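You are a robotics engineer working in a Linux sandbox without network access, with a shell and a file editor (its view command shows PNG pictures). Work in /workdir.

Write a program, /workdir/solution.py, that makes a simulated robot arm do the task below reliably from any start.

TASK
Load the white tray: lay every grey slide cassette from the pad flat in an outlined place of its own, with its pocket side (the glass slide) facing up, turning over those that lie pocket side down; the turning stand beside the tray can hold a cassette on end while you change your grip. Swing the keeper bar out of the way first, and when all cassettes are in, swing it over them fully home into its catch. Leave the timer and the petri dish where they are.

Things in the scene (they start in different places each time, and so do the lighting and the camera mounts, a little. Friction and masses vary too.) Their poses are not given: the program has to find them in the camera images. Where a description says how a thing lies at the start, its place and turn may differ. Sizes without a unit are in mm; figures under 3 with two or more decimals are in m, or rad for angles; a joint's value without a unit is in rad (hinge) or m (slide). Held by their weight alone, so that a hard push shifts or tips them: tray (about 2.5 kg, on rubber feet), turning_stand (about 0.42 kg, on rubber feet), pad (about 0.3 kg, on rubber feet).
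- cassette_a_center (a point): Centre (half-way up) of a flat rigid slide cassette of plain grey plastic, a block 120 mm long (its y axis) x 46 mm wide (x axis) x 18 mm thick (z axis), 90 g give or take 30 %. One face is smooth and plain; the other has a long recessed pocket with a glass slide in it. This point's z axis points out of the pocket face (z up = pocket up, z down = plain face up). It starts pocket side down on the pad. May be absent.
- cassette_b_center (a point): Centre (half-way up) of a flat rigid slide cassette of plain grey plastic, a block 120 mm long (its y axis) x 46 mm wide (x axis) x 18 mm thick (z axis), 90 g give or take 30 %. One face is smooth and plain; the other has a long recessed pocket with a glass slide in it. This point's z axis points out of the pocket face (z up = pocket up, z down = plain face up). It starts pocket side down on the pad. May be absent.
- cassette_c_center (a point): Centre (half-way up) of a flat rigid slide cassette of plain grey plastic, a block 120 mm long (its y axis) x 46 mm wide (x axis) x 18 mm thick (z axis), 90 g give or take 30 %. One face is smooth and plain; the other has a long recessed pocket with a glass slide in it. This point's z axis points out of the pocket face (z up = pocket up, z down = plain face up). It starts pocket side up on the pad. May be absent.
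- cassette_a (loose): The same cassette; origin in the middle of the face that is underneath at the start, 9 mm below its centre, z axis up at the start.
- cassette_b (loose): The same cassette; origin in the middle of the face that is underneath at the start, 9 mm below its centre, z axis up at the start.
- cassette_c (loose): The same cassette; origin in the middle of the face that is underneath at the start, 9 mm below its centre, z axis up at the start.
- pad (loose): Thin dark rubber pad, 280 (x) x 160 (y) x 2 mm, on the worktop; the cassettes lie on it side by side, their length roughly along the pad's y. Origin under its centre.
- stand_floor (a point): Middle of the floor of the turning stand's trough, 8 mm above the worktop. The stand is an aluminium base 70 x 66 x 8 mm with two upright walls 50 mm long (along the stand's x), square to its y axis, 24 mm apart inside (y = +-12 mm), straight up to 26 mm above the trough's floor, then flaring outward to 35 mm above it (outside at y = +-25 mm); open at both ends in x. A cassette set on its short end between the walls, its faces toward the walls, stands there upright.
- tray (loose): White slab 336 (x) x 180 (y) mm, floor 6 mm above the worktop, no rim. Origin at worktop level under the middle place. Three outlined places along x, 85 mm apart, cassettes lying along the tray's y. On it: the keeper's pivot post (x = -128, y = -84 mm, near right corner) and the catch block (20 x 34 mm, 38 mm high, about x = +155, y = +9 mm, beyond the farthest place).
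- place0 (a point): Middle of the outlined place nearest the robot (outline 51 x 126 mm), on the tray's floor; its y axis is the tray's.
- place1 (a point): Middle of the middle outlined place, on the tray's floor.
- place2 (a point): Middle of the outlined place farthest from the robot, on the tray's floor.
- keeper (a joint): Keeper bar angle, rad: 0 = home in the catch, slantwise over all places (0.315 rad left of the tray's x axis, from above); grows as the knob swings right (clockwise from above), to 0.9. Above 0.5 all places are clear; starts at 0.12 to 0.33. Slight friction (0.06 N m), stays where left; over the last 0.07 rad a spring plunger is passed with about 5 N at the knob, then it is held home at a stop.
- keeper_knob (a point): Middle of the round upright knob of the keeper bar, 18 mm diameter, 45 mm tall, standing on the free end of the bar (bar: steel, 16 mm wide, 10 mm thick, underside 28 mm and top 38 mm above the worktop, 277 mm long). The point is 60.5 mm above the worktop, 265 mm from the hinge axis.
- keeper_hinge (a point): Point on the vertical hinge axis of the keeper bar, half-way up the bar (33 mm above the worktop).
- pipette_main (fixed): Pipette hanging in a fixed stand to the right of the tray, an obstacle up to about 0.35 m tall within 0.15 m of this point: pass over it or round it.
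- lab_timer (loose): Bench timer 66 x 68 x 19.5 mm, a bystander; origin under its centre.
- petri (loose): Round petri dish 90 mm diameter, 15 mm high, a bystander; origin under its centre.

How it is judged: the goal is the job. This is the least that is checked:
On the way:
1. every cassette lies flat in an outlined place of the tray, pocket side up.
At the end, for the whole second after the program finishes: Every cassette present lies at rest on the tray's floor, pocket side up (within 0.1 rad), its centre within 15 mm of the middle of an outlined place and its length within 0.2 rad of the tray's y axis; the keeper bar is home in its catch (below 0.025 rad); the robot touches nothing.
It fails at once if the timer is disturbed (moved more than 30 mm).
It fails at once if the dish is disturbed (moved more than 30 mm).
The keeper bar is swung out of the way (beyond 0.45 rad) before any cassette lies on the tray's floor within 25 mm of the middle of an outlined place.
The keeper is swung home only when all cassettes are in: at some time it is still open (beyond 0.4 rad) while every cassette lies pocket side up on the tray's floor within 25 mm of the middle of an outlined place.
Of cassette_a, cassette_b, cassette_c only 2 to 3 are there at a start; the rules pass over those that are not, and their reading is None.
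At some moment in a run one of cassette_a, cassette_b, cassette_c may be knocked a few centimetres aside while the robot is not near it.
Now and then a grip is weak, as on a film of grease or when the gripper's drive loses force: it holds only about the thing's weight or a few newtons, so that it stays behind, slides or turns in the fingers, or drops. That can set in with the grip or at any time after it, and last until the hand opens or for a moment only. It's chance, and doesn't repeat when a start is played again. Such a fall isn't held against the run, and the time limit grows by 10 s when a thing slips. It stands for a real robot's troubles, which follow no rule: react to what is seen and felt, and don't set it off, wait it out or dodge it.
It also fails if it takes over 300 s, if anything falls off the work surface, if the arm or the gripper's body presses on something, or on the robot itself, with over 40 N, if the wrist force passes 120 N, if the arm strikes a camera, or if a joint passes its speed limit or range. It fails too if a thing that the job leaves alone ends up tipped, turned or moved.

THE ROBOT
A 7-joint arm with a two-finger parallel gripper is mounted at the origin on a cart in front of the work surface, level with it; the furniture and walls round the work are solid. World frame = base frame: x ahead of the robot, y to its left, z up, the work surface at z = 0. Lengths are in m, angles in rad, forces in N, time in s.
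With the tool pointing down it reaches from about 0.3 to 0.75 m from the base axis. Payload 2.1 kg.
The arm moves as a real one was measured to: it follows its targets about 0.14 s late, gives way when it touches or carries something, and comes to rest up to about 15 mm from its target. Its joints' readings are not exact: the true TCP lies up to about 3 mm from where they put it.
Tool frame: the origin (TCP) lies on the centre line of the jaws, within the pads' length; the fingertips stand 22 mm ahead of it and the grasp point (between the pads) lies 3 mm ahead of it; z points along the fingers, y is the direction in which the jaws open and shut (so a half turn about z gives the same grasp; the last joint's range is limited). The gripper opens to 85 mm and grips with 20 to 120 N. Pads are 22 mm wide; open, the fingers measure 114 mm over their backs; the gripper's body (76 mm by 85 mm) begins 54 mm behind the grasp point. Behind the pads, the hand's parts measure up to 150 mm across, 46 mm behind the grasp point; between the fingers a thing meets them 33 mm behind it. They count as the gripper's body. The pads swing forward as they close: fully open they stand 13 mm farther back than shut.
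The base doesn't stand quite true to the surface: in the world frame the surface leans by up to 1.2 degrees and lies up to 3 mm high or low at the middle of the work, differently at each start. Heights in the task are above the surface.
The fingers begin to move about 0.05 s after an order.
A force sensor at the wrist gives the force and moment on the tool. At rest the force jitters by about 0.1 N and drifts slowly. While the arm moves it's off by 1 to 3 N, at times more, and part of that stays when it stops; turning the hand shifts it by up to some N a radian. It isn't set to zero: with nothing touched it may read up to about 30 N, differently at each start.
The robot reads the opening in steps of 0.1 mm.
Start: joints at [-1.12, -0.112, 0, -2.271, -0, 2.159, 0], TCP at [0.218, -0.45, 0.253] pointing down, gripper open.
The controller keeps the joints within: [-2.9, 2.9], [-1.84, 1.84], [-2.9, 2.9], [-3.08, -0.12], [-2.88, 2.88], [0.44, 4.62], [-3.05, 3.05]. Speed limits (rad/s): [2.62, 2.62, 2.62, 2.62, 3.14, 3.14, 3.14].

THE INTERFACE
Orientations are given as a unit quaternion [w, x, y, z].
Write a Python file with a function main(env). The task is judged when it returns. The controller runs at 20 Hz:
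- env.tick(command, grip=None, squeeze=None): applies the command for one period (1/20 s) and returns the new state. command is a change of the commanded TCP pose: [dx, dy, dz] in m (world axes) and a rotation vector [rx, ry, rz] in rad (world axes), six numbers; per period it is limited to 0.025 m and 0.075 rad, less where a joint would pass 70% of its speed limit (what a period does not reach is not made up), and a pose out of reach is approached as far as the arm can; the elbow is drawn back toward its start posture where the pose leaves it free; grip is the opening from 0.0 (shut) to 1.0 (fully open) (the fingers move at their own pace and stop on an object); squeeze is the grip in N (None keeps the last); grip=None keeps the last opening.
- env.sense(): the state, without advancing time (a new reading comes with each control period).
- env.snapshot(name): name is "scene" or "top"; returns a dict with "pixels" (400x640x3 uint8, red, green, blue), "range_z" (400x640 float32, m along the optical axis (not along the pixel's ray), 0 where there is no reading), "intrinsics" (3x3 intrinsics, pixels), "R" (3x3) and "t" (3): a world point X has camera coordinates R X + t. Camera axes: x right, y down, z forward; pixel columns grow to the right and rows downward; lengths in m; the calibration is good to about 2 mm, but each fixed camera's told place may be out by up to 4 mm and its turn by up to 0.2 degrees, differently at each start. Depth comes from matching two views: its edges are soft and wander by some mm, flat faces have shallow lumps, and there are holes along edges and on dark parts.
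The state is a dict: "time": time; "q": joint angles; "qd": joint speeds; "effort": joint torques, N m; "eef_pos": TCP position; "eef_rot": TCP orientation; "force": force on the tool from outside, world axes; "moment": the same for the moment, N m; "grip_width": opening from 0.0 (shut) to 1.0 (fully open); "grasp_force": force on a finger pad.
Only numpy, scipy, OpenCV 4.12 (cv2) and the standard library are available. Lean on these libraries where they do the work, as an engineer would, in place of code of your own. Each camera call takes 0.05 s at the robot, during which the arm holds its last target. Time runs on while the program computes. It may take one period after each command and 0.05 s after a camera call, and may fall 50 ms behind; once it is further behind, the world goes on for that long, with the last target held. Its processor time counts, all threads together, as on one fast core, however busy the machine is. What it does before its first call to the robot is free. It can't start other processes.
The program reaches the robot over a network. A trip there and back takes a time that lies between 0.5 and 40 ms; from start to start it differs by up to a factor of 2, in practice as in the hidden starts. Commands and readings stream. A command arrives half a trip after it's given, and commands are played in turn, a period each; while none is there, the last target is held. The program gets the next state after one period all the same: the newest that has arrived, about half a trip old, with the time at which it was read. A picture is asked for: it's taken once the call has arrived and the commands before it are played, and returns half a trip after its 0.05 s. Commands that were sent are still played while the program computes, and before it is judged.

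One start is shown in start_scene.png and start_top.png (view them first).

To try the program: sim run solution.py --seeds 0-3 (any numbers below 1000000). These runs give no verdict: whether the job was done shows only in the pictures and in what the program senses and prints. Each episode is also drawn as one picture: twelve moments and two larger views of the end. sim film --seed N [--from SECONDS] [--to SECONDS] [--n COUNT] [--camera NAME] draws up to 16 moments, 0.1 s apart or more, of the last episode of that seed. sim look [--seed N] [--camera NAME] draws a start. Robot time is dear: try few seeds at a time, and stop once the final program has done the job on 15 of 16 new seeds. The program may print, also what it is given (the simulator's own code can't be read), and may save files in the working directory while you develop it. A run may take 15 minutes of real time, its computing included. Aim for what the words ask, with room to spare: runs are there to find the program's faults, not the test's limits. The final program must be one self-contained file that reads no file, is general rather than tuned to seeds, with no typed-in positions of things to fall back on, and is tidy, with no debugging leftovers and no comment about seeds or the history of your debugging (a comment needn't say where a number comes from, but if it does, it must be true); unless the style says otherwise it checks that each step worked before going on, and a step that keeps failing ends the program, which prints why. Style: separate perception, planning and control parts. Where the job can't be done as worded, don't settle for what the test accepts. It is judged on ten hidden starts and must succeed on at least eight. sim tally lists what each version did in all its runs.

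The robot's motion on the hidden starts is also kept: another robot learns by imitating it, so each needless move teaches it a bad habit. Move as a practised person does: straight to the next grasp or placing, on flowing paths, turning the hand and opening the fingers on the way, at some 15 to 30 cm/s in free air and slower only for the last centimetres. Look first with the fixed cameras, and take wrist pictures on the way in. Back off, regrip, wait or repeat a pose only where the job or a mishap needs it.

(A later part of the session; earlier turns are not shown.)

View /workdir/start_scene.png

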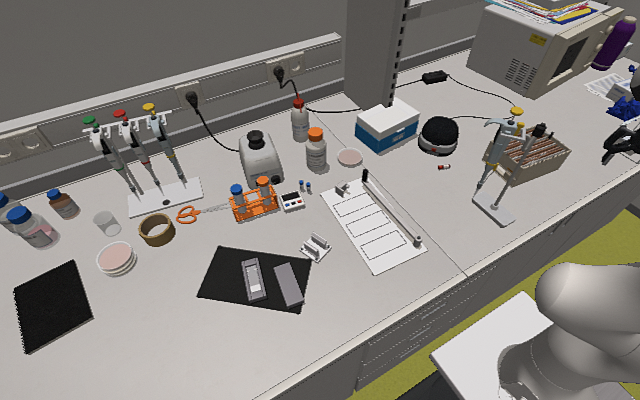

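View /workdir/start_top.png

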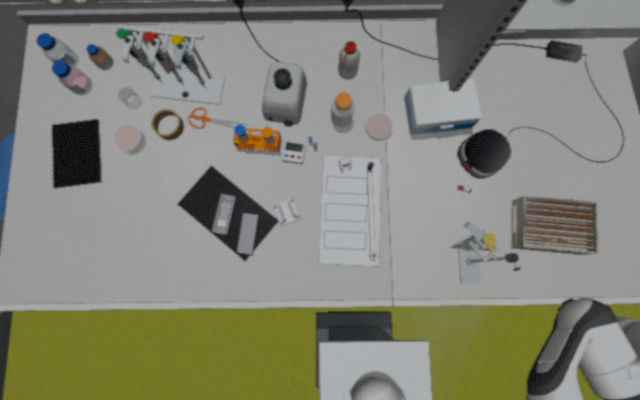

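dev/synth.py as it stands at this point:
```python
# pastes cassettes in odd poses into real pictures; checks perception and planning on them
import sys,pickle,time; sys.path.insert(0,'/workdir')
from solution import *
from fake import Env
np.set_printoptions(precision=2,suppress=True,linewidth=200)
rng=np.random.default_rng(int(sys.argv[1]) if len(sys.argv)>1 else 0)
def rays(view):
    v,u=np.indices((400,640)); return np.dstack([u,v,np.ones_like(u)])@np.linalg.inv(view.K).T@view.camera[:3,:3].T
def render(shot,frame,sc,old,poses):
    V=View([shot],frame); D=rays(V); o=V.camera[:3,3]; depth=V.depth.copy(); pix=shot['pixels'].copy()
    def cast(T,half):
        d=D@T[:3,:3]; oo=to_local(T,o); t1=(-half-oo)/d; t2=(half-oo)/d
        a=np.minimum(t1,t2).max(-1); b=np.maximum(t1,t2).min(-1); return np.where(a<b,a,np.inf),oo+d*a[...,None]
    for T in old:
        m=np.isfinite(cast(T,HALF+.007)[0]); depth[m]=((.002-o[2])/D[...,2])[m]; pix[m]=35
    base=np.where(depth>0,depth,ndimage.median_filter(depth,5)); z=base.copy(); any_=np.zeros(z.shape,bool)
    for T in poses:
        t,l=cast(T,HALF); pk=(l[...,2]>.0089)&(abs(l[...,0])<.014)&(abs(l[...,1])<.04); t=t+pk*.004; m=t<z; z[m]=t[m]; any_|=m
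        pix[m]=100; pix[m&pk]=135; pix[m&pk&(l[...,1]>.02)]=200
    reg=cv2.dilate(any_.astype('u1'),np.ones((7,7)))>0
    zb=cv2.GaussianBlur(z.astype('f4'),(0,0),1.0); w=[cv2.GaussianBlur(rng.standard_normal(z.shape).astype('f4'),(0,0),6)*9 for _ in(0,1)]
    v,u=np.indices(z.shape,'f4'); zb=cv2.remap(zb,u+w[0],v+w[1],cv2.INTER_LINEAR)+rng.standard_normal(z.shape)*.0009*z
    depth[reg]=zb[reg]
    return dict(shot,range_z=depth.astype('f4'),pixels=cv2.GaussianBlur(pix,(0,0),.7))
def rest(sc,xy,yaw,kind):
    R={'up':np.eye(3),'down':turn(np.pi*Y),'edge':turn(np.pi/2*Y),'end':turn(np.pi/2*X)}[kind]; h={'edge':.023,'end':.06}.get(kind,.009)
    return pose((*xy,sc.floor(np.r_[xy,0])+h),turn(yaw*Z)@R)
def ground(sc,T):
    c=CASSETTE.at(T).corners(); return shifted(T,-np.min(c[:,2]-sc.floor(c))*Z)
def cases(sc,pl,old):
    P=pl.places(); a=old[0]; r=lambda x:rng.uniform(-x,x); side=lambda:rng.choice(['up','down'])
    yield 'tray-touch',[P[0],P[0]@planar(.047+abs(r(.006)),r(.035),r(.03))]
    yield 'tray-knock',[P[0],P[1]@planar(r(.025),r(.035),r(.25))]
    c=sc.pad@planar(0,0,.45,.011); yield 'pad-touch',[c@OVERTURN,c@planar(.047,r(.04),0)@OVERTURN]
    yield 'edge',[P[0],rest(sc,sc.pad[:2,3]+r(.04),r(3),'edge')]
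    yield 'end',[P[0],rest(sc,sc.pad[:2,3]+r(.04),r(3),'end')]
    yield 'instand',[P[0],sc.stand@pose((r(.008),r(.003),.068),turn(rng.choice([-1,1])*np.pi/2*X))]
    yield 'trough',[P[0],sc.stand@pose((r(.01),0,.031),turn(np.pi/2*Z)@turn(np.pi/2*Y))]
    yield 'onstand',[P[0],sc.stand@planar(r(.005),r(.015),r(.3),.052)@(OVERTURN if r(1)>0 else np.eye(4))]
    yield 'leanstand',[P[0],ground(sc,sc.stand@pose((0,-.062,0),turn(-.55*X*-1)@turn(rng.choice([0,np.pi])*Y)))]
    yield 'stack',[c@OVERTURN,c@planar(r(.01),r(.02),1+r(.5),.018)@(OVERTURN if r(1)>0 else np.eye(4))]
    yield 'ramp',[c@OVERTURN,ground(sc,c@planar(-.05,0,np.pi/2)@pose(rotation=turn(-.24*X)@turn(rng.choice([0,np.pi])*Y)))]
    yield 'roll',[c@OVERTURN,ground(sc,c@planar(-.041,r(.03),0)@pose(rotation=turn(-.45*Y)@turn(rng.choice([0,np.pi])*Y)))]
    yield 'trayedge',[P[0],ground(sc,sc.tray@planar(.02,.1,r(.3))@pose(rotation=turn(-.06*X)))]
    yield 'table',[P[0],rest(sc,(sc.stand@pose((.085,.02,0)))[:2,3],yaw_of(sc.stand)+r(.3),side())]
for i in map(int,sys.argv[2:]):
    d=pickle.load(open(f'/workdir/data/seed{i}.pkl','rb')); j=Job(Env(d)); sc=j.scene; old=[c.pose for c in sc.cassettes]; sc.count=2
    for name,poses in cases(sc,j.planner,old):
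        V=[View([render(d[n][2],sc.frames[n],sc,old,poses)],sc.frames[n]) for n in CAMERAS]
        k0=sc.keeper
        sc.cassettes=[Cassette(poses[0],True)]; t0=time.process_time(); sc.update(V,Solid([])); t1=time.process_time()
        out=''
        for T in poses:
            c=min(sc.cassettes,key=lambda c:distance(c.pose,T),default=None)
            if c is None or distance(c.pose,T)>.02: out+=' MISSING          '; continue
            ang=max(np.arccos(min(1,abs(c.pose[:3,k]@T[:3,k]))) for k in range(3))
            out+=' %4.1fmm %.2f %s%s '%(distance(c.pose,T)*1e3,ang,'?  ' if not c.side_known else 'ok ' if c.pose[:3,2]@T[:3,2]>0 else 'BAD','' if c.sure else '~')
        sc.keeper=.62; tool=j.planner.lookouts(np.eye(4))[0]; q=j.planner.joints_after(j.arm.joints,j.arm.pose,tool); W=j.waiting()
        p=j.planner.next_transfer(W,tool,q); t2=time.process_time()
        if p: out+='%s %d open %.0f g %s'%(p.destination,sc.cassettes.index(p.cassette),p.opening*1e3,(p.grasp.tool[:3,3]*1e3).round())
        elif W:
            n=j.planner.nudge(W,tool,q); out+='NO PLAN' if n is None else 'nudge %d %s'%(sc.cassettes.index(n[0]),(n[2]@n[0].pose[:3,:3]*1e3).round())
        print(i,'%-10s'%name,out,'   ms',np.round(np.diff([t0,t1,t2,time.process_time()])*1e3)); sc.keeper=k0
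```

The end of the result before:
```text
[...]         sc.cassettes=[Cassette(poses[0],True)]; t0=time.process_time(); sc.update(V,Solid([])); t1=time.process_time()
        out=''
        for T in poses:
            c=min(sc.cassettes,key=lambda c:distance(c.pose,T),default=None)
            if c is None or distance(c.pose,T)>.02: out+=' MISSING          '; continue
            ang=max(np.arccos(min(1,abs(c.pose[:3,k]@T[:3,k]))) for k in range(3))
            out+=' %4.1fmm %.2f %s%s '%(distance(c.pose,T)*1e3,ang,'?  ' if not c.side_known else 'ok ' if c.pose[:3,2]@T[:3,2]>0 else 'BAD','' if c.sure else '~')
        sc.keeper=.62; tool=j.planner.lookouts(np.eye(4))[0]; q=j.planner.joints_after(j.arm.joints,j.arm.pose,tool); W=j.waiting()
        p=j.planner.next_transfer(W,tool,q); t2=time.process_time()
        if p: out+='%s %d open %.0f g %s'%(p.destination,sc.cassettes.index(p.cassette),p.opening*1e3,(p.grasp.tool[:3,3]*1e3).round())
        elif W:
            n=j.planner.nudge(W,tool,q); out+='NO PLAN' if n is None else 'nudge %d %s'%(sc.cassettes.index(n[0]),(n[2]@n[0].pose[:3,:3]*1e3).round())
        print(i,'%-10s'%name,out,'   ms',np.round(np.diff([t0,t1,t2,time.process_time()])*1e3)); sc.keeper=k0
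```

```bash
cd /workdir && export OMP_NUM_THREADS=1 OPENBLAS_NUM_THREADS=1 && sed -i 's/q=j.planner.joints_after(j.arm.joints,j.arm.pose,tool)/q=j.planner.joint_path(j.arm.joints,arch(j.arm.pose,tool,.06,np.linspace(.125,1,8)))[-1]/' dev/synth.py && python3 dev/synth.py 3 0 2 5; cp solution.py dev/v_final1.py; sim run solution.py --seeds 100-103
```

```text
0 tray-touch   0.0mm 0.00 ok    1.7mm 0.00 ok  nudge 1 [ 0. 82. -0.]    ms [ 75. 221. 613.]
0 tray-knock   0.0mm 0.00 ok    1.3mm 0.01 ok  tray 1 open 66 g [ 0.  0. 12.]    ms [82. 32.  0.]
0 pad-touch    0.0mm 0.00 ok    1.6mm 0.00 ok  nudge 1 [  -0. -102.   -0.]    ms [  73.  128. 1037.]
0 edge         0.0mm 0.00 ok    1.3mm 0.00 ok  nudge 1 [  0.   0. -42.]    ms [81.  3. 60.]
0 end          0.0mm 0.00 ok    1.5mm 0.04 ok  nudge 1 [ -0.   0. -42.]    ms [ 92. 227.  63.]
0 instand      0.0mm 0.00 ok    2.2mm 0.02 ok  tray 1 open 82 g [ 0. 14. 14.]    ms [105.  24.   0.]
0 trough       0.0mm 0.00 ok    0.9mm 0.00 ?   nudge 1 [ -0. -42.   0.]    ms [71.  4. 44.]
0 onstand      0.0mm 0.00 ok    2.2mm 0.03 ok  stand 1 open 66 g [  0. -14. -14.]    ms [85. 21.  0.]
0 leanstand    0.0mm 0.00 ok    2.7mm 0.04 ok  tray 1 open 66 g [ 0.  0. 12.]    ms [68. 44.  0.]
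0 stack        0.0mm 0.00 ok    2.5mm 0.04 ok  tray 1 open 66 g [ 0. 32. 12.]    ms [68. 79.  0.]
0 ramp         0.0mm 0.00 ok    2.5mm 0.02 ok  tray 1 open 66 g [ 0.  0. 12.]    ms [83. 59.  0.]
0 roll         0.0mm 0.00 ok    2.8mm 0.02 ok  tray 1 open 66 g [ 0.  0. 17.]    ms [ 85. 106.   0.]
0 trayedge     0.0mm 0.00 ok    3.3mm 0.04 ok  tray 1 open 66 g [ 0.  0. 12.]    ms [74. 50.  0.]
0 table        0.0mm 0.00 ok    1.7mm 0.01 ok  stand 1 open 66 g [  0.  14. -14.]    ms [77. 26.  0.]
2 tray-touch   0.0mm 0.00 ok    1.9mm 0.00 ok  nudge 1 [  0. 102.   0.]    ms [ 79. 219. 637.]
2 tray-knock   0.0mm 0.00 ok    0.8mm 0.01 ok  tray 1 open 66 g [ 0.  0. 12.]    ms [48. 31.  0.]
2 pad-touch    0.0mm 0.00 ok    1.2mm 0.02 ok  nudge 0 [ 0. 62. -0.]    ms [  70.  131. 1016.]
2 edge         0.0mm 0.00 ok    0.8mm 0.03 ok  nudge 1 [  0.   0. -42.]    ms [88.  3. 69.]
2 end          0.0mm 0.00 ok    0.6mm 0.04 ok  nudge 1 [ -0.   0. -42.]    ms [100. 255.  48.]
2 instand      0.0mm 0.00 ok   MISSING              ms [96.  3.  0.]
2 trough       0.0mm 0.00 ok    0.7mm 0.01 ?   nudge 1 [ 0. 42. -0.]    ms [65.  4. 41.]
2 onstand      0.0mm 0.00 ok    3.1mm 0.04 ok  tray 1 open 66 g [ 0.  0. 12.]    ms [82. 63.  0.]
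2 leanstand    0.0mm 0.00 ok    2.0mm 0.03 ok  tray 1 open 66 g [ 0.  0. 12.]    ms [65. 51.  0.]
2 stack        0.0mm 0.00 ok    2.4mm 0.00 ok  nudge 1 [  0. -42.   0.]    ms [ 67. 238. 809.]
2 ramp         0.0mm 0.00 ok    2.9mm 0.03 ok  tray 1 open 66 g [ 0.  0. 12.]    ms [74. 53.  0.]
2 roll         0.0mm 0.00 ok    1.7mm 0.03 ok  tray 1 open 66 g [ 0.  0. 17.]    ms [71. 88.  0.]
2 trayedge     0.0mm 0.00 ok    2.5mm 0.04 ok  tray 1 open 66 g [ 0.  0. 12.]    ms [78. 52.  0.]
2 table        0.0mm 0.00 ok    2.4mm 0.02 ok  tray 1 open 66 g [ 0.  0. 12.]    ms [73. 31.  0.]
5 tray-touch   0.0mm 0.00 ok    2.0mm 0.01 ok  nudge 1 [ -0. 102.   0.]    ms [ 32. 172. 489.]
5 tray-knock   0.0mm 0.00 ok    1.8mm 0.01 ok  tray 1 open 66 g [ 0.  0. 12.]    ms [36. 27.  0.]
5 pad-touch    0.0mm 0.00 ok    3.0mm 0.06 ?  ~ nudge 1 [  0. -82.  -0.]    ms [  70.  288. 1755.]
5 edge         0.0mm 0.00 ok    1.1mm 0.00 ?  ~ nudge 1 [ -0.  -0. -42.]    ms [71.  4. 65.]
5 end          0.0mm 0.00 ok    1.2mm 0.06 ?  ~ nudge 1 [ -0.  -0. -42.]    ms [ 72. 247.  46.]
5 instand      0.0mm 0.00 ok    1.4mm 0.04 ok  tray 1 open 82 g [ 0. 14. 14.]    ms [94. 20.  0.]
5 trough       0.0mm 0.00 ok    1.8mm 0.02 ?   nudge 1 [ 0. 42. -0.]    ms [84.  3. 42.]
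5 onstand      0.0mm 0.00 ok    3.3mm 0.02 ok  stand 1 open 66 g [  0. -14. -14.]    ms [77. 17.  0.]
5 leanstand    0.0mm 0.00 ok    0.8mm 0.06 ok  stand 1 open 66 g [  0.  14. -14.]    ms [70. 19.  0.]
5 stack        0.0mm 0.00 ok    3.2mm 0.01 ok  nudge 1 [ 0. 62. -0.]    ms [ 76. 258. 990.]
5 ramp         0.0mm 0.00 ok    2.3mm 0.04 ok  tray 1 open 66 g [ 0.  0. 12.]    ms [76. 54.  0.]
5 roll         0.0mm 0.00 ok    1.0mm 0.01 ok  stand 1 open 57 g [  0. -14. -14.]    ms [70. 21.  0.]
5 trayedge     0.0mm 0.00 ok    2.8mm 0.04 ok  tray 1 open 66 g [ 0.  0. 12.]    ms [68. 56.  0.]
5 table        0.0mm 0.00 ok    2.1mm 0.00 ok  stand 1 open 66 g [  0.  14. -14.]    ms [78. 40.  0.]
seed 100: ran (78.34 s, 2.87 s of it while the program computed)
  peaks (forces smoothed over 0.04 s; joint_speed as a share of its limit): {'wrist_N': 16.59, 'joint_speed': 0.6}
  printed:
    9.8 s: the cassette is not where it was
    32.0 s: a finger landed on something
    33.8 s: a finger landed on something
    36.8 s: a finger landed on something
    48.8 s: a cassette was hemmed in and had to be pushed
    55.5 s: the cassette has shifted in the fingers
    60.9 s: a cassette was hemmed in and had to be pushed
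    Done: every cassette is in the tray and the keeper is home.
seed 101: ran (70.83 s, 3.42 s of it while the program computed)
  peaks (forces smoothed over 0.04 s; joint_speed as a share of its limit): {'wrist_N': 8.23, 'joint_speed': 0.57}
  printed:
    50.0 s: a cassette was hemmed in and had to be pushed
    52.6 s: no cassette can be grasped or pushed free
    54.4 s: a cassette cannot be made out
    54.6 s: no cassette can be grasped or pushed free
    56.4 s: a cassette cannot be made out
    56.6 s: no cassette can be grasped or pushed free
    58.4 s: no cassette can be grasped or pushed free
    64.3 s: a cassette was hemmed in and had to be pushed
    67.7 s: no cassette can be grasped or pushed free
    69.5 s: no cassette can be grasped or pushed free
    Stopped: too many setbacks in a row, the last: no cassette can be grasped or pushed free
seed 102: ran (62.32 s, 2.14 s of it while the program computed)
  peaks (forces smoothed over 0.04 s; joint_speed as a share of its limit): {'wrist_N': 10.43, 'joint_speed': 0.58}
  printed:
    20.2 s: a cassette was hemmed in and had to be pushed
    Done: every cassette is in the tray and the keeper is home.
seed 103: ran (53.15 s, 0.68 s of it while the program computed)
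  peaks (forces smoothed over 0.04 s; joint_speed as a share of its limit): {'wrist_N': 11.33, 'joint_speed': 0.56}
  printed:
    Done: every cassette is in the tray and the keeper is home.
seed 100 drawn, picture: /workdir/pics/film_39_100.png
seed 101 drawn, picture: /workdir/pics/film_39_101.png
seed 102 drawn, picture: /workdir/pics/film_39_102.png
seed 103 drawn, picture: /workdir/pics/film_39_103.png
4 run
```

View /workdir/pics/film_39_101.png

View /workdir/pics/film_39_100.png

View /workdir/pics/film_39_102.png

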